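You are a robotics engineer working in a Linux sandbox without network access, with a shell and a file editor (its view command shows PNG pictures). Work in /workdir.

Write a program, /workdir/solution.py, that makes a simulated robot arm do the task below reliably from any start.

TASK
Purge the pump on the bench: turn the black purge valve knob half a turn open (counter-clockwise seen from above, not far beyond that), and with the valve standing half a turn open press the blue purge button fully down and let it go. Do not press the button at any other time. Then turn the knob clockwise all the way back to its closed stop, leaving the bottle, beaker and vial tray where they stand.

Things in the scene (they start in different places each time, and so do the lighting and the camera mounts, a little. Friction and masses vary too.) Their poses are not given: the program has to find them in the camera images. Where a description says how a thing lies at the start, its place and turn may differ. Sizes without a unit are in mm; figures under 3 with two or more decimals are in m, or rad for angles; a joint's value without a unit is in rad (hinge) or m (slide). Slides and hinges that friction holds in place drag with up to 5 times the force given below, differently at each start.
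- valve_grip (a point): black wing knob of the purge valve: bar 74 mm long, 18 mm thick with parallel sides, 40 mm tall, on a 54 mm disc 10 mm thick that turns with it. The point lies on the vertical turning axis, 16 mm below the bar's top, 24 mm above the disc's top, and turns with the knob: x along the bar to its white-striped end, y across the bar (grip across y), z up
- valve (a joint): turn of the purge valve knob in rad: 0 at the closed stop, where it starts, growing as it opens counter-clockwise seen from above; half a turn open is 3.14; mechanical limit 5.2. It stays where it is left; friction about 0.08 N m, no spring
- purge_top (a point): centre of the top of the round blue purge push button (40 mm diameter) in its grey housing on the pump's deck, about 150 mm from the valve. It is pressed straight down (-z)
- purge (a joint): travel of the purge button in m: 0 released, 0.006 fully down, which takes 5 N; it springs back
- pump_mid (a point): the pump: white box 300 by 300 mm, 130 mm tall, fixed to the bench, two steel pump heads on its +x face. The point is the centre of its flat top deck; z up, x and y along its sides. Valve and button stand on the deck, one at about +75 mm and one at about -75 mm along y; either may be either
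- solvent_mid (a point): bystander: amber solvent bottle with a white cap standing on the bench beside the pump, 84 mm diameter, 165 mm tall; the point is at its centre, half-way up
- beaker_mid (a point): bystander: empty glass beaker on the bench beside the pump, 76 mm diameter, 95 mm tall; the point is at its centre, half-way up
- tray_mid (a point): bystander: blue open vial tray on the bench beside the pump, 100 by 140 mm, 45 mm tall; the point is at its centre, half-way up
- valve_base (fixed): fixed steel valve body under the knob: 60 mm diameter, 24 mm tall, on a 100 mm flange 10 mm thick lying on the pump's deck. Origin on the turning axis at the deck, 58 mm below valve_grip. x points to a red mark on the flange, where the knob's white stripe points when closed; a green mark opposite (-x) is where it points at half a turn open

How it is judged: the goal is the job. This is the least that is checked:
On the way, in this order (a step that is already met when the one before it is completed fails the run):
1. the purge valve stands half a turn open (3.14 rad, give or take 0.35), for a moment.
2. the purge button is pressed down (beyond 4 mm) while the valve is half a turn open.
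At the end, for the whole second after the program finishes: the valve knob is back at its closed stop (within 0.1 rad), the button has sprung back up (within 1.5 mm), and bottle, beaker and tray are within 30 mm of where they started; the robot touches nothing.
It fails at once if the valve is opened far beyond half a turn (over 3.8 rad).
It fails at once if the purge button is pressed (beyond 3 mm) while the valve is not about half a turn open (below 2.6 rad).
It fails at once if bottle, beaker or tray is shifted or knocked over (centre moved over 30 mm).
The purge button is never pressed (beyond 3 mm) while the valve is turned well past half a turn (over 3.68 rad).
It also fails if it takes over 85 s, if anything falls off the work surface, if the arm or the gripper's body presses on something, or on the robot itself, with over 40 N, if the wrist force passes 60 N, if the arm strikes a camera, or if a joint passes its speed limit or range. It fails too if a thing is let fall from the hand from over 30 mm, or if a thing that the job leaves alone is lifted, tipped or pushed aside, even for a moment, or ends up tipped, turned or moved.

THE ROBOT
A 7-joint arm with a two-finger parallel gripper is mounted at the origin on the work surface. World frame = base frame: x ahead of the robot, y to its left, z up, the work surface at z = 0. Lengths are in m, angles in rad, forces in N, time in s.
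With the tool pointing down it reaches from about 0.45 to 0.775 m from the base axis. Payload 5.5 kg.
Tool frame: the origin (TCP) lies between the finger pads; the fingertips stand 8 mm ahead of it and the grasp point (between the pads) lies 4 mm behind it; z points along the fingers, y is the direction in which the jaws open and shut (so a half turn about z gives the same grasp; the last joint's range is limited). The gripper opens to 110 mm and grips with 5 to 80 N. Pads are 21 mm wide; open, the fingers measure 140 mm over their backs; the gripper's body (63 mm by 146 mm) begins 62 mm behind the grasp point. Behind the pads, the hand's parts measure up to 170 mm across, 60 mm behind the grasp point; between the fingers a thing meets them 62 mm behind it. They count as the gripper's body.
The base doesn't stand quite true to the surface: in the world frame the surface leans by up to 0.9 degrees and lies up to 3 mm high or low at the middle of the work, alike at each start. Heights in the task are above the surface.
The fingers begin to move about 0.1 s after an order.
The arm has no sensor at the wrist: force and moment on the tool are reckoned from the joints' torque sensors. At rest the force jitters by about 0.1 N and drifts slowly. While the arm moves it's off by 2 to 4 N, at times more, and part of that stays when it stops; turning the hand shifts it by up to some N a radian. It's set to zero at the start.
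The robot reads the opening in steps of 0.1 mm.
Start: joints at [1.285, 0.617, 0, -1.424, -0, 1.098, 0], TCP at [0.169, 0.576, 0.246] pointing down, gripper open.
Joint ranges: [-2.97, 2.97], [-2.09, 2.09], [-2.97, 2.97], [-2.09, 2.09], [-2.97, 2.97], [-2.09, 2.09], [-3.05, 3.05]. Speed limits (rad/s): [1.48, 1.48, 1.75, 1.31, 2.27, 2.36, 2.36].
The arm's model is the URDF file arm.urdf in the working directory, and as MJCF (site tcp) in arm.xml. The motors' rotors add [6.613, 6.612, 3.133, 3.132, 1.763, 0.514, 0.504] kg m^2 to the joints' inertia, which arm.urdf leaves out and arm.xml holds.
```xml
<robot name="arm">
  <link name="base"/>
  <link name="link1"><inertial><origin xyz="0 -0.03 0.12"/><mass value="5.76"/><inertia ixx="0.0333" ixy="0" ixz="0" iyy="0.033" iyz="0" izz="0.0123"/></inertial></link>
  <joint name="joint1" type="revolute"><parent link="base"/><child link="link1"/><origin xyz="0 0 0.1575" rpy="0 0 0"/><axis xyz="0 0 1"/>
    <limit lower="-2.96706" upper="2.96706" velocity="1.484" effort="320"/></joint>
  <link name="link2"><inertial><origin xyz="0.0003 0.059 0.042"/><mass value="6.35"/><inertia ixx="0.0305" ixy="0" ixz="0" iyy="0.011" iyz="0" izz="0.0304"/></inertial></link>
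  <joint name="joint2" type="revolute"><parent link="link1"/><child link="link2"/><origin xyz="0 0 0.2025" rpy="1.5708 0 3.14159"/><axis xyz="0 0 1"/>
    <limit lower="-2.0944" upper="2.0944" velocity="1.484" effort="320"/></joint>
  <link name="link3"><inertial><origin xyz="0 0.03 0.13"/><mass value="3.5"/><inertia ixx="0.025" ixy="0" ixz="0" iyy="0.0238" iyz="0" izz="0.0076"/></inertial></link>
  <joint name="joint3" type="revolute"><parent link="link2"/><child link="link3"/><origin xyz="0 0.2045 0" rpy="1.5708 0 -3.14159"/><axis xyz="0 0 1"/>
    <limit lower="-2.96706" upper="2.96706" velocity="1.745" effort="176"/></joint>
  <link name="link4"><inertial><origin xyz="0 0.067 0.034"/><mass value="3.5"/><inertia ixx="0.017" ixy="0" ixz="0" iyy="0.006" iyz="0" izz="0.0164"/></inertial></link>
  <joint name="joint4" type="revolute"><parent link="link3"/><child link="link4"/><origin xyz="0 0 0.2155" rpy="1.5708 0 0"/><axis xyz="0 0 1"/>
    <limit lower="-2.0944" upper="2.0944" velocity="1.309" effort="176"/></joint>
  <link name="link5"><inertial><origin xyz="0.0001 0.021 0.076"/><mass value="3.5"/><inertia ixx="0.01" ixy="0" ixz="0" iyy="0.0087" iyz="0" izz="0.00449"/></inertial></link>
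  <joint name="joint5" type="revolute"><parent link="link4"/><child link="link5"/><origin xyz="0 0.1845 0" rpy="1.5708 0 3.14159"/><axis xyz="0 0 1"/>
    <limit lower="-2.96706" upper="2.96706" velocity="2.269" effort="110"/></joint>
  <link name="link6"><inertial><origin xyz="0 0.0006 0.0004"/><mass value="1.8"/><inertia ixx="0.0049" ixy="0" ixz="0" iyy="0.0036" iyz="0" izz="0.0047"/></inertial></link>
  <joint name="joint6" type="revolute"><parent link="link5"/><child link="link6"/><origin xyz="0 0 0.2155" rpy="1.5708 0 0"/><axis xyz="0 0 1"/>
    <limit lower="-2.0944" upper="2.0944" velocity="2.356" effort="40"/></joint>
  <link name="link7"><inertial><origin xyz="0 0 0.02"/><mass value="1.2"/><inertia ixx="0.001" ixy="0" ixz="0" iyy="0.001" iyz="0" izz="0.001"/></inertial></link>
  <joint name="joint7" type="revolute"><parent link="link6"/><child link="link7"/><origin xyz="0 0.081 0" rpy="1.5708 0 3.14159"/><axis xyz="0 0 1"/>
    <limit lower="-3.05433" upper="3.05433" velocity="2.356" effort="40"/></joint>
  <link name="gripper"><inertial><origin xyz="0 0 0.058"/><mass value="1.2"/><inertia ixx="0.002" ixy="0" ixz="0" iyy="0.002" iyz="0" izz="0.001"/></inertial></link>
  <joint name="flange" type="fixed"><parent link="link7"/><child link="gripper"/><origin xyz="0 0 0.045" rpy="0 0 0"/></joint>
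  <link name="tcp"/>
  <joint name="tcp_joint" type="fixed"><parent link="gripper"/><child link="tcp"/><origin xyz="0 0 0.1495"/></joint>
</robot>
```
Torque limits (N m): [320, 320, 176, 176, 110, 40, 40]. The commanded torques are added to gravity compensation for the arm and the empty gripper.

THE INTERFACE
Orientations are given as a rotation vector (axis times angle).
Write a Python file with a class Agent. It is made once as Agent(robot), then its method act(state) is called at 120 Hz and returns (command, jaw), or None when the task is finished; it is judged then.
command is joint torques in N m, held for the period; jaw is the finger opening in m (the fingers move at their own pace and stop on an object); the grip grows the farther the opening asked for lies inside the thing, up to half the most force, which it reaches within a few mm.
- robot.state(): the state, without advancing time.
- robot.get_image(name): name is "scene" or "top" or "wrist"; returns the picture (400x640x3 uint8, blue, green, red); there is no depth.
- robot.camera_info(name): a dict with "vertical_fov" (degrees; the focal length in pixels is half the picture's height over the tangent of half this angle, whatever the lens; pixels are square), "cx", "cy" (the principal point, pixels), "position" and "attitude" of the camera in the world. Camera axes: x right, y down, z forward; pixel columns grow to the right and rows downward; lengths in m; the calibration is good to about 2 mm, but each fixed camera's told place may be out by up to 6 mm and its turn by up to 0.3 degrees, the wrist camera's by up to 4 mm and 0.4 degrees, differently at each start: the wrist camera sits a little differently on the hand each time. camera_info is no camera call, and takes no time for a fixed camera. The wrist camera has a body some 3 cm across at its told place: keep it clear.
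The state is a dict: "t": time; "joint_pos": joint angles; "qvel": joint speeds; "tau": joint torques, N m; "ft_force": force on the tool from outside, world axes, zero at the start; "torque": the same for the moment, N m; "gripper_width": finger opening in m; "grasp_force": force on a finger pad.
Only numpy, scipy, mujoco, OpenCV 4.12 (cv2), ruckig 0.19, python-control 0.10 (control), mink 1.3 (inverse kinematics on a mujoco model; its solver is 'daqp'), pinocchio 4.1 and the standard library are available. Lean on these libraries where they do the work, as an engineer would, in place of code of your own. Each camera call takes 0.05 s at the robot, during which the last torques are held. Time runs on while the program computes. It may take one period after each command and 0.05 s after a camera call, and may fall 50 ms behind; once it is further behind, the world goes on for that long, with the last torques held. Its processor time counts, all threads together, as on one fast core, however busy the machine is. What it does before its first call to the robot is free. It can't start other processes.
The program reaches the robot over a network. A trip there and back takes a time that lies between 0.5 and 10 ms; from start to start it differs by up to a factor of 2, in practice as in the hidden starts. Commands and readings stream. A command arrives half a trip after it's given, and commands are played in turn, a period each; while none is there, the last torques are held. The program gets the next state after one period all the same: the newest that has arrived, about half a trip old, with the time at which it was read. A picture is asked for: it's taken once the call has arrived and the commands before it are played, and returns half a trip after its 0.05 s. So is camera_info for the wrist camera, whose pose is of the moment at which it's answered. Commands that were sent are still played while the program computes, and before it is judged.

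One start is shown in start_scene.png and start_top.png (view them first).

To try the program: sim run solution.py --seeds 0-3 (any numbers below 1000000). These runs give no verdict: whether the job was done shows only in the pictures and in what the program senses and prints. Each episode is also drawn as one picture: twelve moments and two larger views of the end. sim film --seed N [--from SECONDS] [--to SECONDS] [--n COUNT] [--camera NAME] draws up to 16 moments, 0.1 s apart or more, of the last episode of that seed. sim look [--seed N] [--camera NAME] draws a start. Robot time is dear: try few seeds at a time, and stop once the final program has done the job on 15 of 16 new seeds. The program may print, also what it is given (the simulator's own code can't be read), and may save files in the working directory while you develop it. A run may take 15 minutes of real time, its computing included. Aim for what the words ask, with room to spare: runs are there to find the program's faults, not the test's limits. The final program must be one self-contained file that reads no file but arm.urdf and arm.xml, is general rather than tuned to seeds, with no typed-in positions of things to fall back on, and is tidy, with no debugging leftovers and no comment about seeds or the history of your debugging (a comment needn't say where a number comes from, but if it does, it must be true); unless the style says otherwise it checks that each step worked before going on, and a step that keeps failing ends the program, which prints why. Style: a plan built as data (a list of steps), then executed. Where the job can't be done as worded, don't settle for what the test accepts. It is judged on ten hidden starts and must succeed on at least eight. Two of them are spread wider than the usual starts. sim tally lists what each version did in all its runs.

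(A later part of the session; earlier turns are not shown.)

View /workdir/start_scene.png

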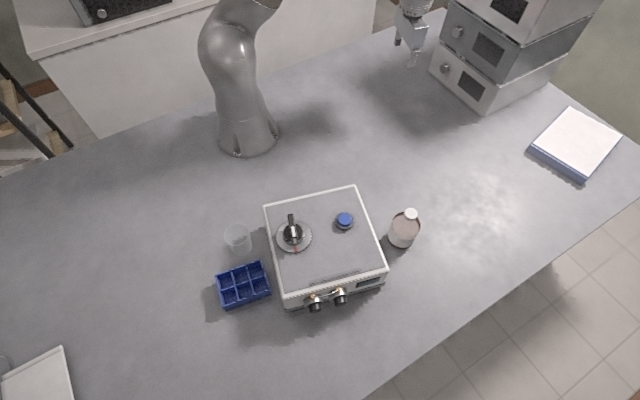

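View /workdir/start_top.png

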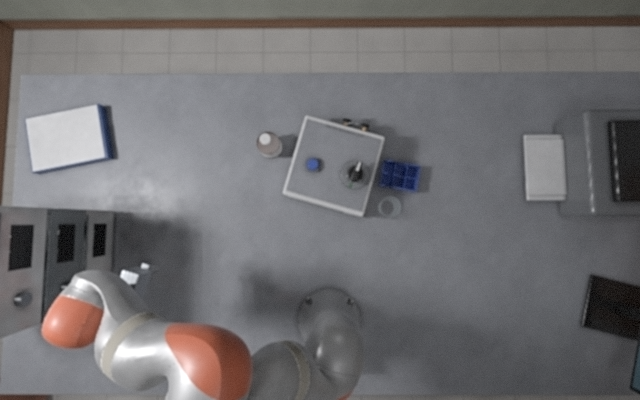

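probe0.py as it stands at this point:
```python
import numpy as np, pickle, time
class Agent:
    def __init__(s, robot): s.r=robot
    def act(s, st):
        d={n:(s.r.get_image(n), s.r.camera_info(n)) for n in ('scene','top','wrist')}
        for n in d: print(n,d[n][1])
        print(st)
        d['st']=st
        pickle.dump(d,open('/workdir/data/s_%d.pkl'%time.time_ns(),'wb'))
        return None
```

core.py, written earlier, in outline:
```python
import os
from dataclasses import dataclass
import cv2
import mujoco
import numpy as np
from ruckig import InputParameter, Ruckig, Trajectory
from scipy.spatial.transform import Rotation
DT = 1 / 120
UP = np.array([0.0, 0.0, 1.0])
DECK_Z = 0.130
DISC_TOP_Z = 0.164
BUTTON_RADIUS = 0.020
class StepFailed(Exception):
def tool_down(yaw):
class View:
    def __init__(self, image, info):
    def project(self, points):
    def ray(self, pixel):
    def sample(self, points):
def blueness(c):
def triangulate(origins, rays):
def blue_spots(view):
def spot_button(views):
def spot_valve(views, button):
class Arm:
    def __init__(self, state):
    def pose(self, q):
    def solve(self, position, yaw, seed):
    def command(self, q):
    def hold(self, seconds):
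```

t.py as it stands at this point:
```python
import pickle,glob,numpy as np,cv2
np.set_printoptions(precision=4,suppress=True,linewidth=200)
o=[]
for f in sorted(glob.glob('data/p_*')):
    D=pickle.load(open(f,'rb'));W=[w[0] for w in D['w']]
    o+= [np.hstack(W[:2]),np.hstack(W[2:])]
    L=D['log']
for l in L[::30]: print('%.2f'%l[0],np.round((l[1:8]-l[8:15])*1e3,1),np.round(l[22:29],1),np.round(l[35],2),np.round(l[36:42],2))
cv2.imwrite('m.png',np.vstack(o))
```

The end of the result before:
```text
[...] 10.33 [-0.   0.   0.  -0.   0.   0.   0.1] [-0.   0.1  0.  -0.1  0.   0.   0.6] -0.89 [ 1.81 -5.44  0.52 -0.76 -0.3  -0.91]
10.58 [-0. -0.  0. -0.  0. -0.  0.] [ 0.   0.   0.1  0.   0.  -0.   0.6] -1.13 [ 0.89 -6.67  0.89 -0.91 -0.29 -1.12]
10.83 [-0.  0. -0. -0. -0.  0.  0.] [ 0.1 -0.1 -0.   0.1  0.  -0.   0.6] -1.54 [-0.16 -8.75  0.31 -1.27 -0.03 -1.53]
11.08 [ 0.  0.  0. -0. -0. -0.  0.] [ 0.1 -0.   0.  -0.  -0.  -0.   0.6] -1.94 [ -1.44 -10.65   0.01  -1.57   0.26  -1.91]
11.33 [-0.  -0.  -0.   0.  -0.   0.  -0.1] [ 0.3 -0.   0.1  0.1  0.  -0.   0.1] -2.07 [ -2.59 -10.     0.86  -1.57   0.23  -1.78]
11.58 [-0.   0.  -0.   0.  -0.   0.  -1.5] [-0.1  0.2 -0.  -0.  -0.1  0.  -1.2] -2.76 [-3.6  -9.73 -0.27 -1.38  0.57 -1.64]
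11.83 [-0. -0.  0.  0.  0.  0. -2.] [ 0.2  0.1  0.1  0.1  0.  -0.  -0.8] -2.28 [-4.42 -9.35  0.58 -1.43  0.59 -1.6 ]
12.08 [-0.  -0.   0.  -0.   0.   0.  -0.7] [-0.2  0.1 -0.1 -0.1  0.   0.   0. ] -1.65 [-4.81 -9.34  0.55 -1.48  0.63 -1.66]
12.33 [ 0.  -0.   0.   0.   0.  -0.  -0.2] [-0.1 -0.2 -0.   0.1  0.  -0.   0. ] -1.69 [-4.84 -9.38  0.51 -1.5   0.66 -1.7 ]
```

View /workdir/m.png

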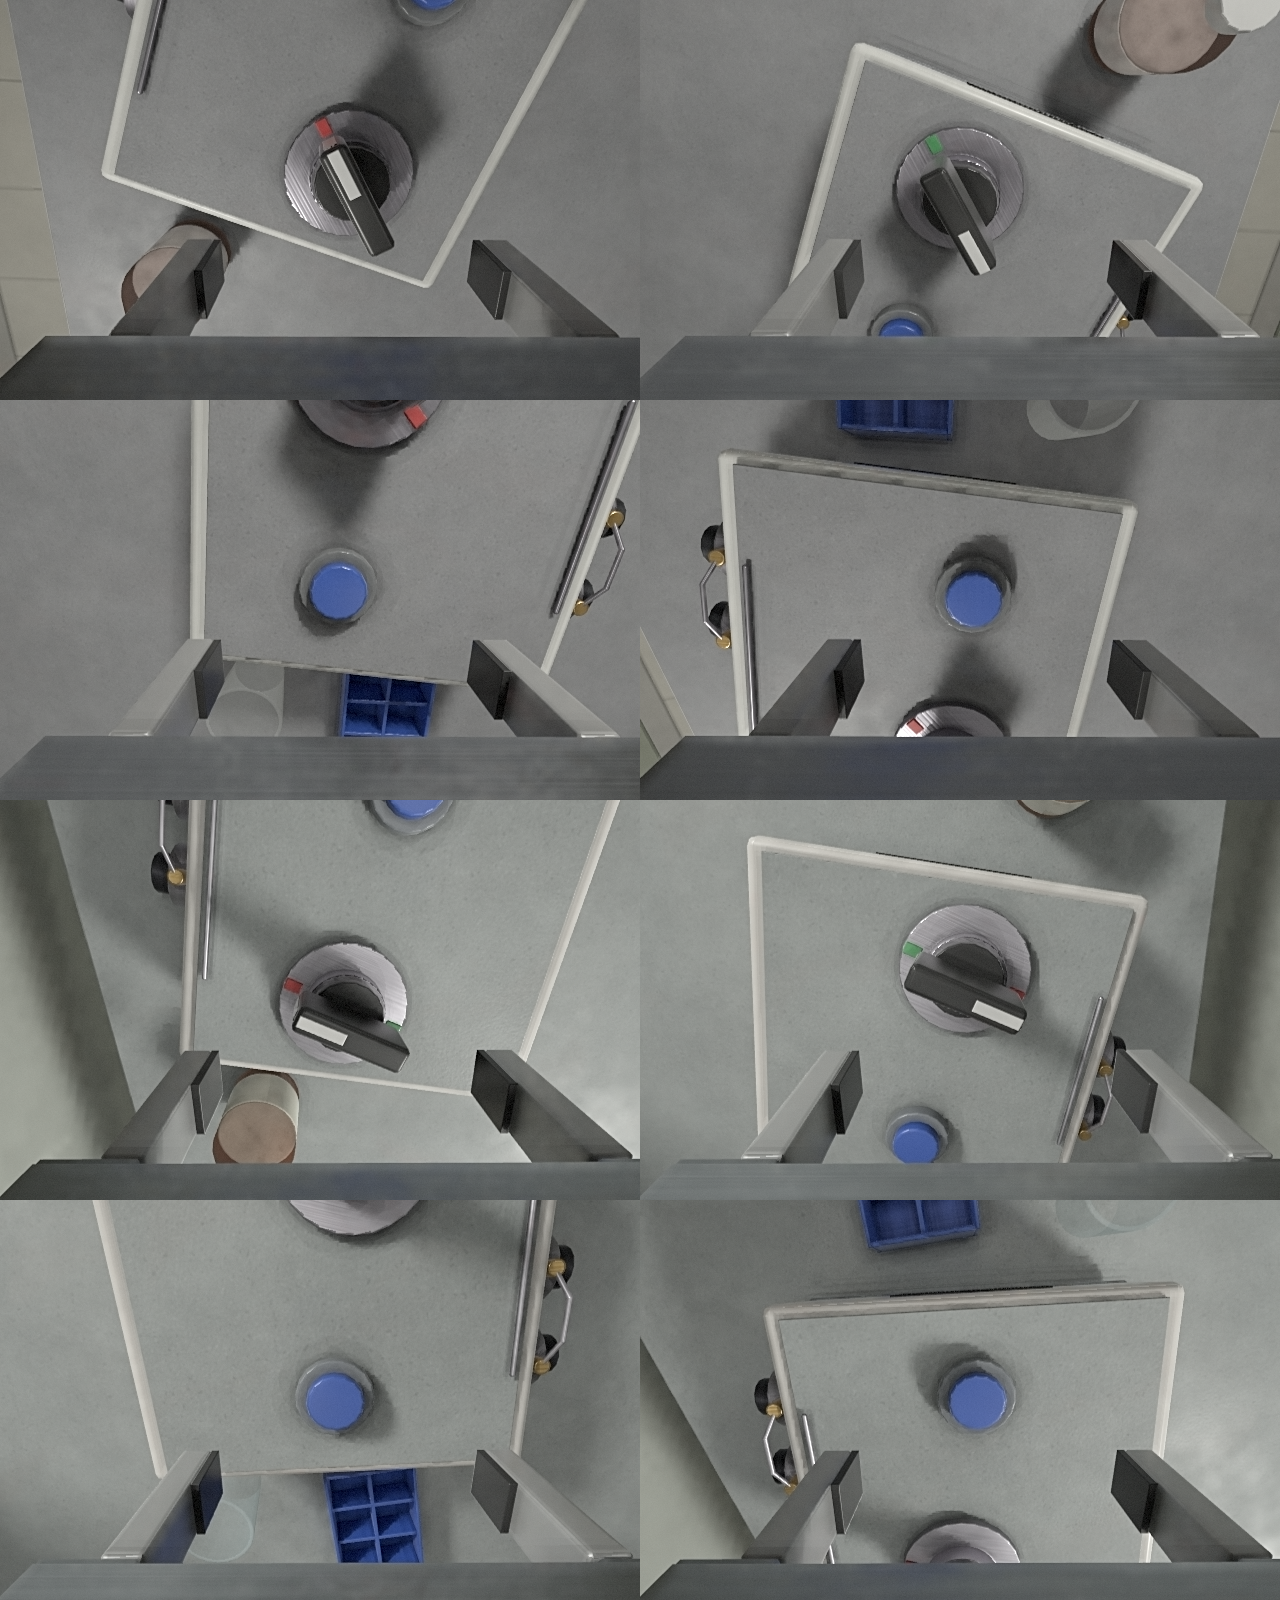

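```bash
cd /workdir; sed -i '/print/d; s/,.wrist.)/)/' probe0.py; sim run probe0.py --seeds 10-25 | tail -1
cat > t.py <<'E'
from core import *
import glob,pickle,core
np.set_printoptions(precision=3,suppress=True,linewidth=200)
core.print=lambda *a:print([(round(c,4),p) for c,p in a[0]],end=' ')
def sv(views, button):
    cell = 0.002
    ticks = np.arange(-0.27, 0.27, cell)
    x, y = np.meshgrid(ticks, ticks)
    grid = np.dstack([x + button[0], y + button[1], np.full_like(x, .172)])
    scores = [];ims=[]
    disc=lambda d:cv2.getStructuringElement(cv2.MORPH_ELLIPSE,(int(d/cell)|1,)*2)
    for view in views:
        colour = view.sample(grid);ims.append(colour)
        grey = colour.max(-1)
        grey[cv2.dilate((blueness(colour) > 0.2).astype(np.uint8), disc(.02)) > 0] = np.median(grey)
        grey=cv2.morphologyEx(grey,cv2.MORPH_OPEN,disc(.018))
        core_=cv2.GaussianBlur(grey, (0, 0), 0.009 / cell)
        scores.append(1 - core_ / cv2.medianBlur(grey.astype(np.uint8),61))
    score = np.minimum(*scores) * (np.abs(np.hypot(x, y) - 0.155) < 0.04)
    i = np.unravel_index(score.argmax(), score.shape)
    s2=score*(np.linalg.norm(grid-grid[i],axis=-1)>.05)
    print('valve',grid[i],np.array([score[i],s2.max(),np.hypot(x,y)[i]]))
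    j=np.unravel_index(s2.argmax(), score.shape)
    im=ims[0].astype('u1').copy();cv2.circle(im,(int(i[1]),int(i[0])),4,(0,255,0));cv2.circle(im,(int(j[1]),int(j[0])),4,(0,0,255))
    return im
o=[]
for f in sorted(glob.glob('data/[sp]_*')):
    D=pickle.load(open(f,'rb'));V=[View(*D[n]) for n in ('scene','top')]
    o.append(sv(V,spot_button(V)))
o+=[o[0]*0]*(24-len(o))
cv2.imwrite('m.png',np.vstack([np.hstack(o[i:i+6]) for i in range(0,24,6)]))
o=[]
for f in sorted(glob.glob('data/p_*')):
    D=pickle.load(open(f,'rb'))
    for w in D['w'][:2]:
        t=np.arange(-200,200)*.00025;x,y=np.meshgrid(t,t)
        o.append(View(*w[:2]).sample(np.dstack([x+D['v'][0],y+D['v'][1],x*0+.204])))
cv2.imwrite('m2.png',np.hstack(o))
E
python3 t.py
```

View /workdir/m.png

View /workdir/m2.png

```text
16 run
[(np.float64(0.0032), array([ 0.581, -0.116,  0.143]))] valve [0.613 0.036 0.172] [0.401 0.305 0.155]
[(np.float64(0.0075), array([ 0.645, -0.195,  0.143]))] valve [ 0.697 -0.053  0.172] [0.419 0.109 0.151]
[(np.float64(0.0054), array([ 0.572, -0.097,  0.151]))] valve [ 0.616 -0.255  0.172] [0.426 0.123 0.164]
[(np.float64(0.0026), array([ 0.663, -0.079,  0.165]))] valve [ 0.547 -0.177  0.172] [0.535 0.237 0.152]
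[(np.float64(0.0038), array([0.451, 0.065, 0.13 ]))] valve [ 0.535 -0.069  0.172] [0.494 0.134 0.158]
[(np.float64(0.0058), array([0.704, 0.073, 0.168]))] valve [ 0.676 -0.081  0.172] [0.489 0.19  0.157]
[(np.float64(0.0018), array([0.604, 0.008, 0.143]))] valve [0.616 0.152 0.172] [0.544 0.341 0.144]
[(np.float64(0.0024), array([0.666, 0.142, 0.14 ]))] valve [0.638 0.008 0.172] [0.417 0.195 0.137]
[(np.float64(0.0084), array([0.609, 0.266, 0.159]))] valve [0.605 0.094 0.172] [0.479 0.167 0.172]
[(np.float64(0.0067), array([ 0.62 , -0.024,  0.148]))] valve [ 0.59  -0.162  0.172] [0.426 0.163 0.141]
[(np.float64(0.0033), array([ 0.652, -0.171,  0.146]))] valve [ 0.704 -0.037  0.172] [0.503 0.303 0.144]
[(np.float64(0.008), array([0.541, 0.098, 0.14 ]))] valve [ 0.503 -0.06   0.172] [0.53  0.157 0.163]
[(np.float64(0.0015), array([ 0.572, -0.063,  0.145]))] valve [0.588 0.067 0.172] [0.494 0.267 0.131]
[(np.float64(0.0018), array([ 0.524, -0.183,  0.127]))] valve [ 0.472 -0.045  0.172] [0.414 0.255 0.147]
[(np.float64(0.0041), array([0.502, 0.013, 0.146]))] valve [0.506 0.147 0.172] [0.618 0.342 0.134]
[(np.float64(0.0036), array([ 0.549, -0.005,  0.141]))] valve [0.603 0.135 0.172] [0.574 0.355 0.15 ]
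[(np.float64(0.0071), array([ 0.637, -0.012,  0.165]))] valve [0.665 0.124 0.172] [0.538 0.381 0.139]
[(np.float64(0.0092), array([ 0.598, -0.071,  0.156]))] valve [0.65  0.071 0.172] [0.494 0.326 0.151]
[(np.float64(0.0056), array([0.452, 0.053, 0.135]))] valve [ 0.458 -0.089  0.172] [0.386 0.169 0.142]
[(np.float64(0.0074), array([ 0.543, -0.076,  0.157]))] valve [0.523 0.076 0.172] [0.446 0.147 0.153]
[(np.float64(0.0049), array([0.509, 0.13 , 0.157]))] valve [ 0.509 -0.026  0.172] [0.47  0.149 0.156]
[(np.float64(0.0056), array([ 0.432, -0.069,  0.138]))] valve [ 0.386 -0.209  0.172] [0.382 0.112 0.147]
[ WARN:0@1.601] global loadsave.cpp:1063 imwrite_ Unsupported depth image for selected encoder is fallbacked to CV_8U.
```

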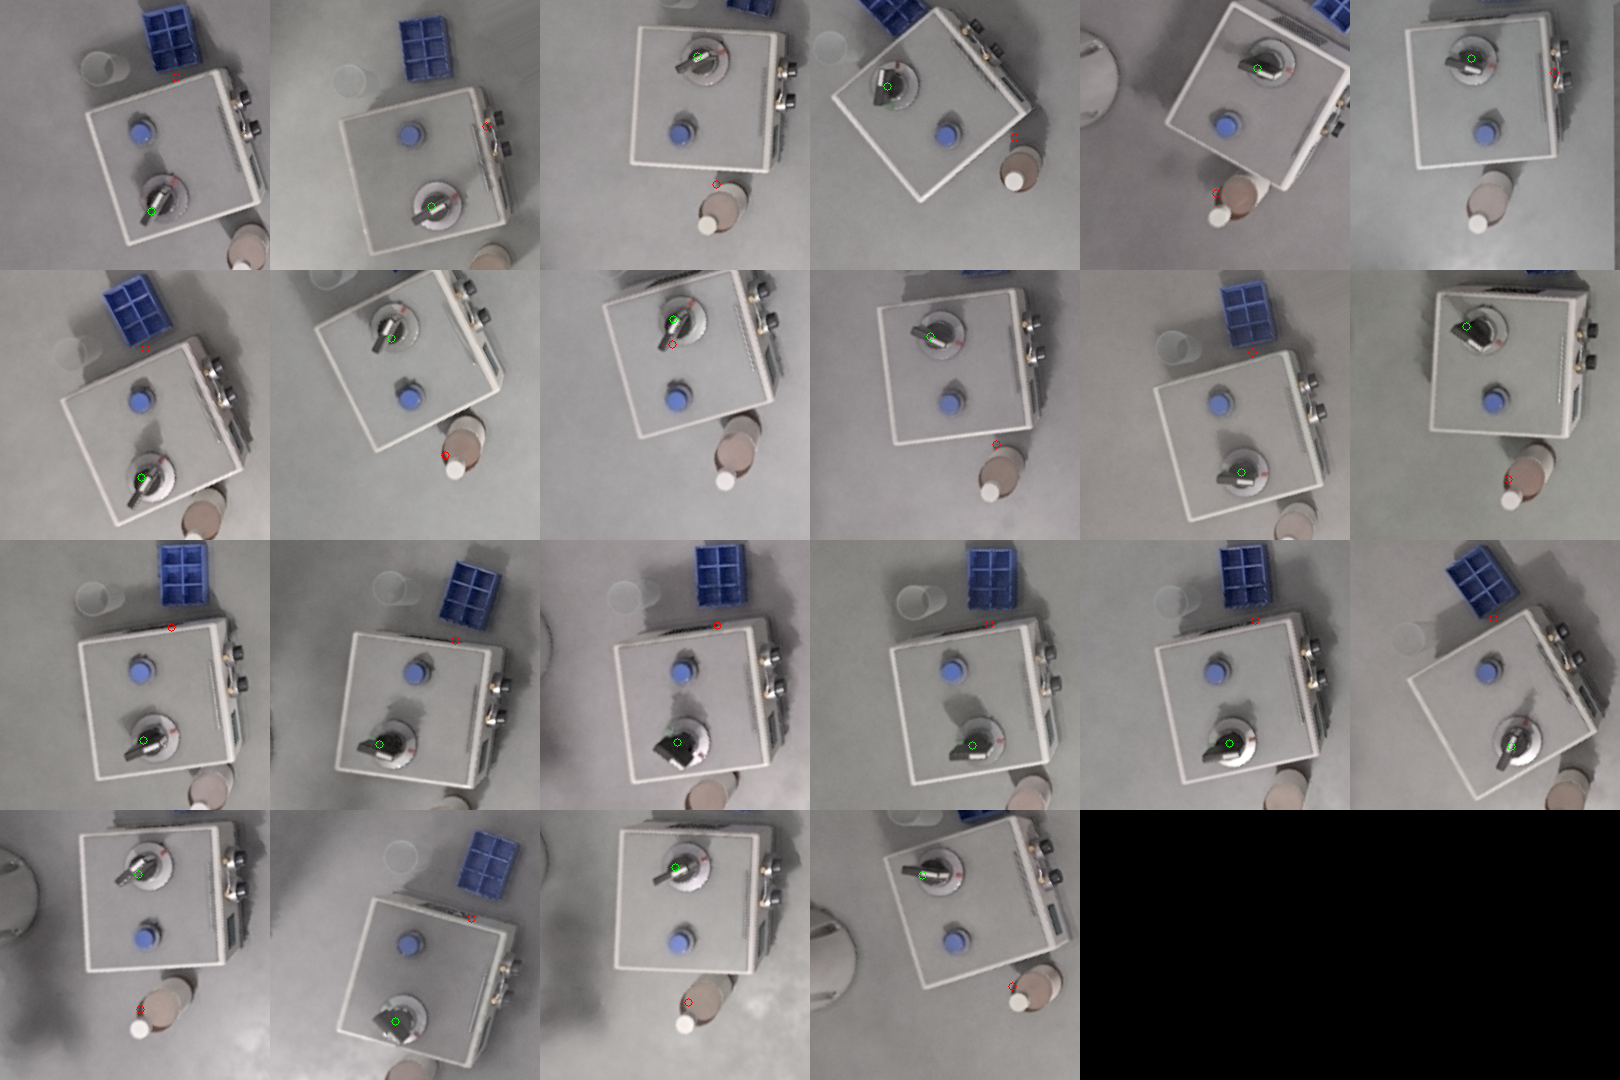

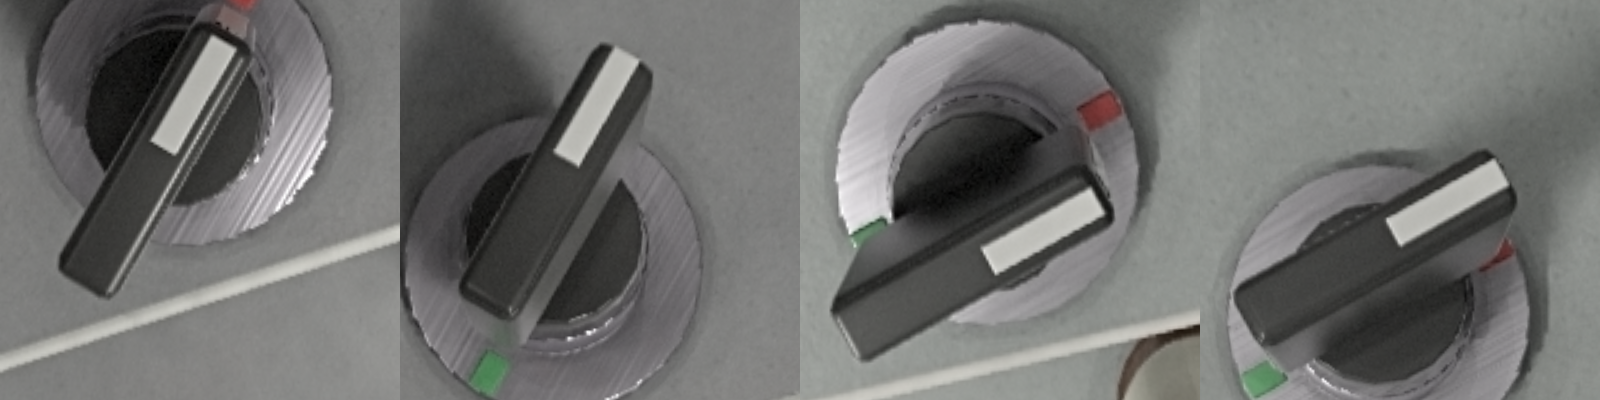

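```bash
cd /workdir; cat > solution.py <<'E'
"""Purge the pump: open the valve half a turn, press the button, close the valve.

The job is the list PLAN near the end of the file. Each step is a list of actions;
an action is a generator of robot commands that raises StepFailed if it did not work.
"""
from typing import NamedTuple

import cv2
import mink
import mujoco
import numpy as np
import ruckig
from scipy.spatial.transform import Rotation

DT = 1 / 120
TRIES = 3
LAST_RETRY_TIME = 68.0

# The things; heights are above the bench.
DECK_Z = 0.130
VALVE_GRIP_Z = DECK_Z + 0.058
BAR_TOP_Z = VALVE_GRIP_Z + 0.016
KNOB_BULK_Z = VALVE_GRIP_Z - 0.016
BAR_THICKNESS = 0.018
STRIPE_START = 0.0035       # from the turning axis, along the bar
STRIPE_WIDTH = 0.008
BUTTON_RADIUS = 0.020
BUTTON_TRAVEL = 0.006
BUTTON_TO_VALVE = 0.155
CLOSED, HALF_TURN = 0.0, np.pi

# How the hand works on them.
HOVER_Z = 0.270             # the fingertips clear everything on and beside the pump
GRIP_Z = VALVE_GRIP_Z - 0.004
LOOK_RADII = (0.43, 0.77)
JAW_WIDE, JAW_AROUND_BAR, JAW_GRIP, JAW_SHUT = 0.110, 0.060, 0.006, 0.0
STOP_ZONE = 0.10            # the closed stop is felt for within this angle of where it should be
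STOP_TORQUE = 0.25          # on top of the valve's friction
TOUCH_FORCE = 1.5
PRESS_FORCE = 12.0
BUTTON_ZONE = 0.015         # the button is felt for within this height of where it was seen

# Speed limits for the coordinates of a Pose.
TRAVEL = np.array([0.6, 0.10, 0.12, 0.5, 1.5])
TURN = np.array([0.6, 0.10, 0.12, 0.5, 1.0])
CREEP = np.array([0.02, 0.008, 0.008, 0.1, 0.12])
ACCELERATION = np.array([1.2, 0.25, 0.4, 1.0, 3.0])

# Joint servo bandwidths in rad/s. YIELDING lets the valve's axis guide the hand.
FIRM = np.full(7, 17.0)
YIELDING = np.array([7.0] * 6 + [17.0])


class StepFailed(Exception):
    """An action or a check did not work; the message says why."""


def require(condition, reason):
    if not condition:
        raise StepFailed(reason)


# ---------------------------------------------------------------- vision

class View:
    """A picture with the pinhole camera that took it."""

    def __init__(self, robot, name, shift=(0, 0, 0)):
        self.image = robot.get_image(name).astype(np.float32)
        info = robot.camera_info(name)
        self.axes = Rotation.from_rotvec(info["attitude"]).as_matrix()
        self.origin = info["position"] + self.axes @ shift
        self.focal = self.image.shape[0] / 2 / np.tan(np.radians(info["vertical_fov"]) / 2)
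        self.lens = np.array([[self.focal, 0, info["cx"]], [0, self.focal, info["cy"]], [0, 0, 1]])

    def ray(self, pixel):
        ray = self.axes @ np.linalg.solve(self.lens, [*pixel, 1])
        return ray / np.linalg.norm(ray)

    def pixel_size(self, point):
        return (point - self.origin) @ self.axes[:, 2] / self.focal

    def from_above(self, centre, reach, cell, yaw=0.0):
        """Resample the picture on a level grid; also give the matrix (column, row, 1) -> world."""
        half = np.round(np.array(reach) / cell).astype(int)
        steps = cell * Rotation.from_euler("z", yaw).as_matrix()[:, :2]
        corner = centre - steps @ half
        to_pixel = self.lens @ self.axes.T @ np.column_stack([steps, corner - self.origin])
        patch = cv2.warpPerspective(self.image, to_pixel, (2 * half + 1).tolist(),
                                    flags=cv2.INTER_LINEAR | cv2.WARP_INVERSE_MAP,
                                    borderMode=cv2.BORDER_REPLICATE)
        return patch, np.column_stack([steps, corner])


def blue_mask(image):
    blue, green, red = cv2.split(cv2.GaussianBlur(image, (0, 0), 1))
    return (blue - np.maximum(green, red) > 0.2 * (blue + 20)).astype(np.uint8)


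def blue_spots(view):
    """Line of sight and radius in pixels of each blue patch."""
    _, _, stats, centres = cv2.connectedComponentsWithStats(blue_mask(view.image))
    return [(view.ray(centre), np.sqrt(area / np.pi))
            for area, centre in zip(stats[1:, cv2.CC_STAT_AREA], centres[1:]) if area > 20]


def triangulate(origins, rays):
    """The point nearest to the lines of sight, and by how much it misses them."""
    across = [np.eye(3) - np.outer(ray, ray) for ray in rays]
    point = np.linalg.solve(sum(across), sum(a @ o for a, o in zip(across, origins)))
    return point, max(np.linalg.norm(a @ (point - o)) for a, o in zip(across, origins))


def find_button(first, second):
    """The blue thing of the button's size that both views see at about the deck's height."""
    best, least_misfit = None, 0.025
    second_spots = blue_spots(second)
    for ray_a, radius_a in blue_spots(first):
        for ray_b, radius_b in second_spots:
            point, miss = triangulate([first.origin, second.origin], [ray_a, ray_b])
            misfit = (miss + abs(radius_a * first.pixel_size(point) - BUTTON_RADIUS)
                      + abs(radius_b * second.pixel_size(point) - BUTTON_RADIUS))
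            if -0.04 < point[2] - DECK_Z < 0.08 and misfit < least_misfit:
                best, least_misfit = point, misfit
    require(best is not None, "the blue button is not in view")
    return best


def find_knob_candidates(views, button):
    """Places at the valve's distance from the button that look dark in all views, darkest first."""
    cell = 0.002

    def disc(diameter):
        return cv2.getStructuringElement(cv2.MORPH_ELLIPSE, (int(diameter / cell) | 1,) * 2)

    darkness = []
    for view in views:
        patch, to_world = view.from_above(np.append(button[:2], KNOB_BULK_Z), (0.27, 0.27), cell)
        light = patch.max(axis=-1)
        light[cv2.dilate(blue_mask(patch), disc(0.05)) > 0] = np.median(light)  # hides the tray
        light = cv2.morphologyEx(light, cv2.MORPH_OPEN, disc(BAR_THICKNESS))    # hides the stripe
        surround = cv2.medianBlur(light.astype(np.uint8), 61) + 1.0
        darkness.append(1 - cv2.GaussianBlur(light, (0, 0), 0.009 / cell) / surround)
    score = np.min(darkness, axis=0)
    rows, columns = np.indices(score.shape).reshape(2, -1)
    places = np.column_stack([columns, rows, np.ones(score.size)]) @ to_world.T
    spacing = np.linalg.norm(places[:, :2] - button[:2], axis=1)
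    score = np.where(abs(spacing - BUTTON_TO_VALVE) < 0.04, score.ravel(), -np.inf)
    candidates = []
    for _ in range(TRIES):
        candidates.append(places[score.argmax()])
        score[np.linalg.norm(places - candidates[-1], axis=1) < 0.05] = -np.inf
    return candidates


def match_bar(view, centre, reach, cell, yaws):
    """Best (correlation, turning axis, yaw) of the pattern on the bar's top."""
    half = np.array([0.031, 0.007])
    nx, ny = np.round(half / cell).astype(int)
    x, y = cell * np.arange(-nx, nx + 1), cell * np.arange(-ny, ny + 1)
    pattern = np.outer(np.clip((STRIPE_WIDTH / 2 - abs(y)) / cell + 0.5, 0, 1),
                       np.clip((x - STRIPE_START) / cell + 0.5, 0, 1)).astype(np.float32)
    matches = []
    for yaw in yaws:
        patch, to_world = view.from_above(centre, half + reach, cell, yaw)
        grey = cv2.cvtColor(patch, cv2.COLOR_BGR2GRAY)
        _, score, _, (column, row) = cv2.minMaxLoc(
            cv2.matchTemplate(grey, pattern, cv2.TM_CCOEFF_NORMED))
        matches.append((score, to_world @ [column + nx, row + ny, 1], yaw))
    return max(matches, key=lambda match: match[0])


def find_knob(view, near):
    """The turning axis at the bar's top, and the direction in which the stripe points."""
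    _, axis, yaw = match_bar(view, np.append(near[:2], BAR_TOP_Z), 0.04, 0.001,
                             np.radians(np.arange(0, 360, 5)))
    score, axis, yaw = match_bar(view, axis, 0.003, 0.00025,
                                 yaw + np.radians(np.linspace(-4, 4, 25)))
    require(score > 0.75, f"the knob's stripe is not in view (best match {score:.2f})")
    return axis, yaw


# ---------------------------------------------------------------- arm

class Pose(NamedTuple):
    """The arm with its tool pointing down: the TCP in cylindrical coordinates, joints 3 and 7."""
    azimuth: float
    radius: float
    z: float
    swivel: float
    spin: float

    def above(self, point):
        return self._replace(azimuth=np.arctan2(point[1], point[0]),
                             radius=np.hypot(point[0], point[1]), z=HOVER_Z)


class Arm:
    """Smooth motion between Poses under computed-torque control."""

    def __init__(self, state):
        self.model = mujoco.MjModel.from_xml_path("arm.xml")
        self.model.opt.gravity[:] = 0  # the robot compensates for it
        self.data = mujoco.MjData(self.model)
        self.ik = mink.Configuration(self.model, np.array(state["joint_pos"]))
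        self.tool_task = mink.FrameTask("tcp", "site", position_cost=1, orientation_cost=1)
        self.swivel_task = mink.PostureTask(self.model, cost=np.eye(7)[2])
        self.state = state
        tcp = self.tcp()
        self.pose = Pose(0, 0, 0, *self.ik.q[[2, 6]]).above(tcp)._replace(z=tcp[2])
        self.joints = np.append(self.solve(self.pose)[:6], self.pose.spin)
        self.speed = np.zeros(7)
        self.torque = np.zeros(7)
        self.bandwidth = FIRM
        self.jaw = JAW_WIDE

    def tcp(self):
        self.data.qpos[:] = self.state["joint_pos"]
        mujoco.mj_kinematics(self.model, self.data)
        return self.data.site("tcp").xpos.copy()

    def solve(self, pose):
        """Joint angles for the pose, with joint 7 such that the tool's x axis points at the base."""
        c, s = np.cos(pose.azimuth), np.sin(pose.azimuth)
        self.tool_task.set_target(mink.SE3.from_matrix(np.array(
            [[-c, -s, 0, c * pose.radius], [-s, c, 0, s * pose.radius],
             [0, 0, -1, pose.z], [0, 0, 0, 1]])))
        self.swivel_task.set_target(np.full(7, pose.swivel))
        start = self.ik.q
        for _ in range(50):
            step = mink.solve_ik(self.ik, [self.tool_task, self.swivel_task], 1.0, "daqp", 1e-8)
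            size = abs(step).max()
            self.ik.integrate_inplace(step, 0.3 / max(size, 0.3))
            if size < 1e-4:
                break
        if np.linalg.norm(self.tool_task.compute_error(self.ik)) > 1e-4:
            self.ik.update(start)
            raise StepFailed(f"a place {pose.radius:.3f} m from the base is out of reach")
        return self.ik.q

    def command(self, pose):
        """The command for one period that takes the reference on to the pose."""
        arm = self.joints if pose[:4] == self.pose[:4] else self.solve(pose)
        joints = np.append(arm[:6], pose.spin)
        speed = (joints - self.joints) / DT
        self.data.qpos[:] = self.state["joint_pos"]
        self.data.qvel[:] = speed
        self.data.qacc[:] = ((speed - self.speed) / DT
                             + self.bandwidth ** 2 * (self.joints - self.state["joint_pos"])
                             + 1.65 * self.bandwidth * (self.speed - self.state["qvel"]))
        mujoco.mj_inverse(self.model, self.data)
        self.pose, self.joints, self.speed = pose, joints, speed
        self.torque = self.data.qfrc_inverse.copy()
        return self.torque, self.jaw

    def hold(self, seconds):
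        """Stand still; returns the mean upward force on the tool."""
        forces = []
        for _ in range(round(seconds / DT)):
            yield self.command(self.pose)
            forces.append(self.state["ft_force"][2])
        return np.mean(forces)

    def move(self, goal, speed=TRAVEL, until=lambda: False):
        """Move to the goal, or brake as soon as until() holds; returns whether it did."""
        self.solve(goal)
        request, result = ruckig.InputParameter(5), ruckig.OutputParameter(5)
        request.current_position, request.target_position = self.pose, goal
        request.max_velocity = speed
        request.max_acceleration = ACCELERATION
        request.max_jerk = 8 * ACCELERATION
        planner = ruckig.Ruckig(5, DT)
        stopped, status = False, ruckig.Result.Working
        while status == ruckig.Result.Working:
            if not stopped and until():
                stopped = True
                request.control_interface = ruckig.ControlInterface.Velocity
                request.max_acceleration = 4 * ACCELERATION
                request.max_jerk = 200 * ACCELERATION
            status = planner.update(request, result)
            result.pass_to_input(request)
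            yield self.command(Pose(*result.new_position))
        return stopped

    def set_jaw(self, opening):
        """Order an opening and wait until the fingers stand still."""
        self.jaw = opening
        yield from self.hold(0.2)
        for _ in range(25):
            width = self.state["gripper_width"]
            yield from self.hold(0.1)
            if abs(self.state["gripper_width"] - width) < 0.0003:
                break

    def pose_for_turn(self, axis, yaw, turn):
        """A pose that grips a bar lying along yaw and leaves joint 7 room for the whole turn."""
        options = []
        for swivel in np.linspace(-1, 1, 11):
            pose = self.pose.above(axis)._replace(z=GRIP_Z, swivel=swivel)
            try:
                joints = self.solve(pose)
            except StepFailed:
                continue
            midway = (joints[6] + pose.azimuth - yaw - turn / 2 + np.pi / 2) % np.pi - np.pi / 2
            room = self.model.jnt_range[6, 1] - abs(midway) - abs(turn) / 2
            if room > STOP_ZONE + 0.03:
                options.append((min(room, 0.25) - 0.05 * abs(swivel),
                                pose._replace(spin=midway + turn / 2)))
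        require(options, "no pose of the arm allows the turn")
        return max(options)[1]


# ---------------------------------------------------------------- actions

class Purge:
    """The actions of the job, and what they have found out so far."""

    def __init__(self, robot, arm):
        self.robot, self.arm = robot, arm
        self.camera_shift = np.zeros(3)  # error of the wrist camera's told place, in its own axes
        self.candidates = []             # where the knob may be
        self.button = None
        self.axis = None
        self.closed_yaw = None
        self.angle = CLOSED

    def look(self):
        yield from self.arm.hold(0.25)
        return View(self.robot, "wrist", self.camera_shift)

    def look_from_both_sides(self, point):
        """Two wrist views half a turn apart, in which errors of the camera's mount are opposite."""
        pose = self.arm.pose.above(point)
        pose = pose._replace(radius=np.clip(pose.radius, *LOOK_RADII))
        nearer = np.copysign(np.pi / 2, pose.spin)
        views = []
        for spin in (nearer, -nearer):
            yield from self.arm.move(pose._replace(spin=spin))
            views.append((yield from self.look()))
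        return views

    def survey(self):
        yield from self.arm.hold(0.1)
        views = [View(self.robot, name) for name in ("scene", "top")]
        self.button = find_button(*views)
        self.candidates = find_knob_candidates(views, self.button)

    def locate_knob(self):
        near = self.candidates.pop(0)
        views = yield from self.look_from_both_sides(near)
        (axis_a, yaw_a), (axis_b, yaw_b) = [find_knob(view, near) for view in views]
        twist = (yaw_b - yaw_a + np.pi) % (2 * np.pi) - np.pi
        require(abs(twist) < 0.1 and np.linalg.norm(axis_b - axis_a) < 0.025,
                "the two views of the knob disagree")
        self.axis, self.closed_yaw = (axis_a + axis_b) / 2, yaw_a + twist / 2
        self.camera_shift = views[0].axes.T @ (self.axis - axis_a)

    def locate_button(self):
        button = find_button(*(yield from self.look_from_both_sides(self.button)))
        require(np.linalg.norm((button - self.button)[:2]) < 0.04,
                "the cameras disagree about the button")
        self.button = button

    def read_valve(self):
        """Read the valve's angle off the stripe; the hand must hover above the knob."""
        _, yaw = find_knob((yield from self.look()), self.axis)
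        self.angle = (yaw - self.closed_yaw + 0.5) % (2 * np.pi) - 0.5

    def check_valve(self, angle, tolerance):
        yield from self.read_valve()
        require(abs(self.angle - angle) < tolerance,
                f"the valve stands at {self.angle:.2f} rad instead of {angle:.2f}")

    def grip_pose(self, goal):
        return self.arm.pose_for_turn(self.axis, self.closed_yaw + self.angle, goal - self.angle)

    def hover_over_knob(self, goal):
        self.arm.jaw = JAW_WIDE
        yield from self.arm.move(self.grip_pose(goal)._replace(z=HOVER_Z))

    def grip_knob(self, goal):
        """Take hold of the bar so that it can be turned to the goal angle in one stroke."""
        arm, pose = self.arm, self.grip_pose(goal)
        arm.jaw = JAW_AROUND_BAR
        yield from arm.move(pose._replace(z=HOVER_Z))
        rest = yield from arm.hold(0.1)
        blocked = yield from arm.move(pose, until=lambda: arm.state["ft_force"][2] - rest > 12)
        require(not blocked, "the fingers met something on the way down to the knob")
        arm.bandwidth = YIELDING
        yield from arm.set_jaw(JAW_GRIP)
        require(self.holds_bar(), "the fingers did not close on the bar")

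    def holds_bar(self):
        state = self.arm.state
        return abs(state["gripper_width"] - BAR_THICKNESS) < 0.004 and state["grasp_force"] > 5

    def turn_knob(self, angle):
        arm = self.arm
        goal = arm.pose._replace(spin=arm.pose.spin - (angle - self.angle))
        lost = yield from arm.move(goal, TURN, until=lambda: not self.holds_bar())
        require(not lost, "the grip on the bar gave way")
        self.angle = angle

    def seat_knob(self):
        """Creep clockwise until the torque rises above the valve's running friction."""
        arm, torques = self.arm, []

        def at_stop():
            torques.append(arm.torque[6])
            return (len(torques) > 40
                    and np.mean(torques[-3:]) > np.mean(torques[25:40]) + STOP_TORQUE)

        goal = arm.pose._replace(spin=arm.pose.spin + self.angle + STOP_ZONE)
        require((yield from arm.move(goal, CREEP, at_stop)), "the closed stop was not felt")

    def let_go(self):
        """Release the knob if the hand is on it, and rise to the hover height."""
        arm = self.arm
        if arm.jaw == JAW_GRIP:
            yield from arm.set_jaw(JAW_WIDE)
            require(arm.state["gripper_width"] > JAW_AROUND_BAR, "the fingers did not open")
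        arm.bandwidth = FIRM
        yield from arm.move(arm.pose._replace(z=HOVER_Z))

    def hover_over_button(self):
        self.arm.jaw = JAW_SHUT
        yield from self.arm.move(self.arm.pose.above(self.button))
        yield from self.arm.set_jaw(JAW_SHUT)
        require(self.arm.state["gripper_width"] < 0.003, "the fingers did not shut")

    def press_button(self):
        """Push with the shut fingers until the force is well past that of the button's spring."""
        arm, top = self.arm, self.button[2]
        yield from arm.move(arm.pose._replace(z=top + BUTTON_ZONE))
        yield from arm.hold(0.2)
        rest = yield from arm.hold(0.15)
        free_heights = [arm.tcp()[2]]

        def bottomed():
            force = arm.state["ft_force"][2] - rest
            if force < TOUCH_FORCE:
                free_heights.append(arm.tcp()[2])
            return force > PRESS_FORCE

        deepest = arm.pose._replace(z=top - BUTTON_TRAVEL - BUTTON_ZONE)
        require((yield from arm.move(deepest, CREEP, bottomed)), "the button was not felt")
        force = (yield from arm.hold(0.5)) - rest
        travel = free_heights[-1] - arm.tcp()[2]
        require(force > 0.7 * PRESS_FORCE and travel > BUTTON_TRAVEL / 2,
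                f"the button gave {1000 * travel:.1f} mm under {force:.1f} N")


# ---------------------------------------------------------------- plan

class Step(NamedTuple):
    name: str
    actions: list  # of (method of Purge, its arguments...)


PLAN = [
    Step("find the pump's controls", [(Purge.survey,)]),
    Step("locate the knob", [(Purge.locate_knob,)]),
    Step("locate the button", [(Purge.locate_button,)]),
    Step("open the valve", [
        (Purge.hover_over_knob, HALF_TURN),
        (Purge.read_valve,),
        (Purge.grip_knob, HALF_TURN),
        (Purge.turn_knob, HALF_TURN),
        (Purge.let_go,),
        (Purge.check_valve, HALF_TURN, 0.15),
    ]),
    Step("press the button", [
        (Purge.hover_over_button,),
        (Purge.press_button,),
        (Purge.let_go,),
    ]),
    Step("close the valve", [
        (Purge.hover_over_knob, CLOSED),
        (Purge.read_valve,),
        (Purge.grip_knob, CLOSED),
        (Purge.turn_knob, CLOSED + STOP_ZONE),
        (Purge.seat_knob,),
        (Purge.let_go,),
        (Purge.check_valve, CLOSED, 0.05),
    ]),
]


class Agent:
    """Executes PLAN. After a failure the hand withdraws and the step starts over."""

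    def __init__(self, robot):
        self.arm = Arm(robot.state())
        self.purge = Purge(robot, self.arm)
        self.commands = self.run(PLAN)

    def act(self, state):
        self.arm.state = state
        return next(self.commands, None)

    def run(self, plan):
        try:
            for step in plan:
                yield from self.run_step(step)
            print("The pump is purged and its valve is closed.")
        except StepFailed as failure:
            print(f"Giving up: {failure}")
        yield from self.arm.hold(0.2)

    def run_step(self, step):
        for attempt in range(1, TRIES + 1):
            try:
                for action, *arguments in step.actions:
                    yield from action(self.purge, *arguments)
                return
            except StepFailed as failure:
                print(f"Try {attempt} to {step.name} failed: {failure}")
                yield from self.purge.let_go()
                require(attempt < TRIES and self.arm.state["t"] < LAST_RETRY_TIME,
                        f"could not {step.name}: {failure}")
E
cat > devtail.py <<'E'

import pickle,time
np.set_printoptions(precision=4,suppress=True,linewidth=200)
LOG=[];EV=[];IM=[]
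_c=Arm.command
def _cmd(a,p):
    r=_c(a,p);s=a.state
    LOG.append(np.r_[s['t'],p,a.tcp(),s['joint_pos'][6],a.torque[6],s['tau'][6],s['ft_force'],s['gripper_width'],s['grasp_force']]);return r
Arm.command=_cmd
_m=match_bar
def match_bar(v,c,r,cell,y):
    o=_m(v,c,r,cell,y)
    if cell<.0005: print('  bar %.3f'%o[0],o[1],'%.3f'%o[2])
    return o
_v=View.__init__
def _vi(s,*a): _v(s,*a); IM.append(s.image.astype('u1'))
View.__init__=_vi
def wrap(f):
    def g(p,*a):
        i=len(LOG)
        try: yield from f(p,*a)
        finally: EV.append((f.__name__,i,len(LOG)))
        if f.__name__ in('locate_button','check_valve','press_button'): print('%.1f'%p.arm.state['t'],f.__name__,'angle %.3f'%p.angle,'btn',p.button,'tcp',p.arm.tcp(),'shift',p.camera_shift,np.array(p.arm.pose[3:]))
    return g
PLAN=[Step(s.name,[(wrap(a[0]),*a[1:]) for a in s.actions]) for s in PLAN]
_a=Agent.act
def _act(s,st):
    r=_a(s,st)
    if r is None:
        n='/workdir/data/r_%d.pkl'%time.time_ns();print(n);pickle.dump((np.array(LOG),EV,IM),open(n,'wb'))
    return r
Agent.act=_act
E
cat > kin.py <<'E'
from solution import *
import time
np.set_printoptions(precision=2,suppress=True,linewidth=200)
lim=np.array([1.48,1.48,1.75,1.31,2.27,2.36,2.36])
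for r,rb in((.42,.5),(.5,.42),(.6,.6),(.78,.66),(.66,.78)):
  for az,yaw in((-.6,0),(.5,.05),(0,1.2)):
    st=dict(joint_pos=np.array([1.285,.617,0,-1.424,0,1.098,0]),qvel=np.zeros(7));a=Arm(st);V=[];Q=[]
    ax=r*np.array([np.cos(az),np.sin(az)]);b=rb*np.array([np.cos(az+.2),np.sin(az+.2)])
    def go(p):
        for _ in a.move(p): st.update(joint_pos=a.joints,qvel=a.speed);V.append(abs(a.speed)/lim);Q.append(a.model.jnt_range[:,1]-abs(a.joints))
    t=time.process_time()
    go(a.pose.above(ax));go(a.pose.above(b));p=a.pose_for_turn(ax,az+yaw,np.pi);go(p._replace(z=HOVER_Z));go(p);go(p._replace(spin=p.spin-np.pi));go(a.pose.above(ax));go(a.pose.above(b));go(a.pose._replace(z=.145));go(a.pose.above(b))
    p2=a.pose_for_turn(ax,az+yaw+np.pi,-np.pi);go(p2._replace(z=HOVER_Z))
    print(r,np.array(p),np.array(p2[3:]),np.max(V,0),np.min(Q,0),'ms/tick %.2f'%((time.process_time()-t)/len(V)*1e3))
E
python3 kin.py
```

```text
0.42 [-0.6   0.42  0.18  0.8   0.42] [ 0.8  -2.73] [0.41 0.19 0.29 0.22 0.15 0.11 0.64] [1.68 1.37 2.17 0.06 2.3  0.99 0.33] ms/tick 0.32
0.42 [ 0.5   0.42  0.18 -0.6   2.79] [-0.6  -0.35] [0.29 0.17 0.17 0.25 0.11 0.12 0.64] [1.68 1.44 2.37 0.06 2.48 0.99 0.26] ms/tick 0.26
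0.42 [0.   0.42 0.18 0.   1.94] [ 0.  -1.2] [0.41 0.15 0.   0.22 0.   0.13 0.64] [1.68 1.48 2.97 0.06 2.97 0.99 1.11] ms/tick 0.26
0.5 [-0.6   0.5   0.18  0.6   0.33] [ 0.6  -2.81] [0.41 0.19 0.29 0.22 0.14 0.12 0.64] [1.68 1.48 2.37 0.04 2.52 0.99 0.24] ms/tick 0.27
0.5 [ 0.5   0.5   0.18 -0.6   2.76] [-0.6  -0.38] [0.41 0.19 0.17 0.22 0.14 0.12 0.64] [1.68 1.48 2.37 0.04 2.52 0.99 0.29] ms/tick 0.26
0.5 [0.   0.5  0.18 0.   1.94] [ 0.  -1.2] [0.41 0.16 0.   0.22 0.   0.13 0.64] [1.68 1.48 2.97 0.04 2.97 0.99 1.11] ms/tick 0.26
0.6 [-0.6   0.6   0.18  0.8   0.43] [ 0.8  -2.71] [0.41 0.13 0.29 0.09 0.15 0.08 0.64] [1.68 1.19 2.17 0.6  2.26 0.85 0.34] ms/tick 0.26
0.6 [ 0.5   0.6   0.18 -0.6   2.77] [-0.6  -0.37] [0.41 0.12 0.17 0.09 0.09 0.09 0.64] [1.68 1.26 2.37 0.6  2.44 0.9  0.29] ms/tick 0.25
0.6 [0.   0.6  0.18 0.   1.94] [ 0.  -1.2] [0.41 0.11 0.   0.09 0.   0.1  0.64] [1.68 1.35 2.97 0.6  2.97 0.94 1.11] ms/tick 0.25
0.78 [-0.6   0.78  0.18  1.    0.24] [ 1.  -2.9] [0.41 0.27 0.29 0.58 0.23 0.15 0.64] [1.68 0.81 1.97 0.67 2.03 0.42 0.15] ms/tick 0.26
0.78 [ 0.5   0.78  0.18 -1.    2.85] [-1.   -0.29] [0.31 0.27 0.29 0.59 0.23 0.16 0.64] [1.68 0.81 1.97 0.67 2.03 0.42 0.2 ] ms/tick 0.26
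0.78 [0.   0.78 0.18 0.   1.94] [ 0.  -1.2] [0.41 0.27 0.   0.58 0.   0.15 0.64] [1.68 0.93 2.97 0.67 2.97 0.51 1.11] ms/tick 0.26
0.66 [-0.6   0.66  0.18  0.8   0.39] [ 0.8  -2.75] [0.41 0.27 0.29 0.58 0.18 0.15 0.64] [1.68 0.81 2.17 0.67 2.2  0.45 0.3 ] ms/tick 0.26
0.66 [ 0.5   0.66  0.18 -0.6   2.8 ] [-0.6  -0.34] [0.41 0.27 0.17 0.58 0.11 0.15 0.64] [1.68 0.85 2.37 0.67 2.39 0.47 0.26] ms/tick 0.26
0.66 [0.   0.66 0.18 0.   1.94] [ 0.  -1.2] [0.41 0.27 0.   0.58 0.   0.15 0.64] [1.68 0.9  2.97 0.67 2.97 0.51 1.11] ms/tick 0.26
```

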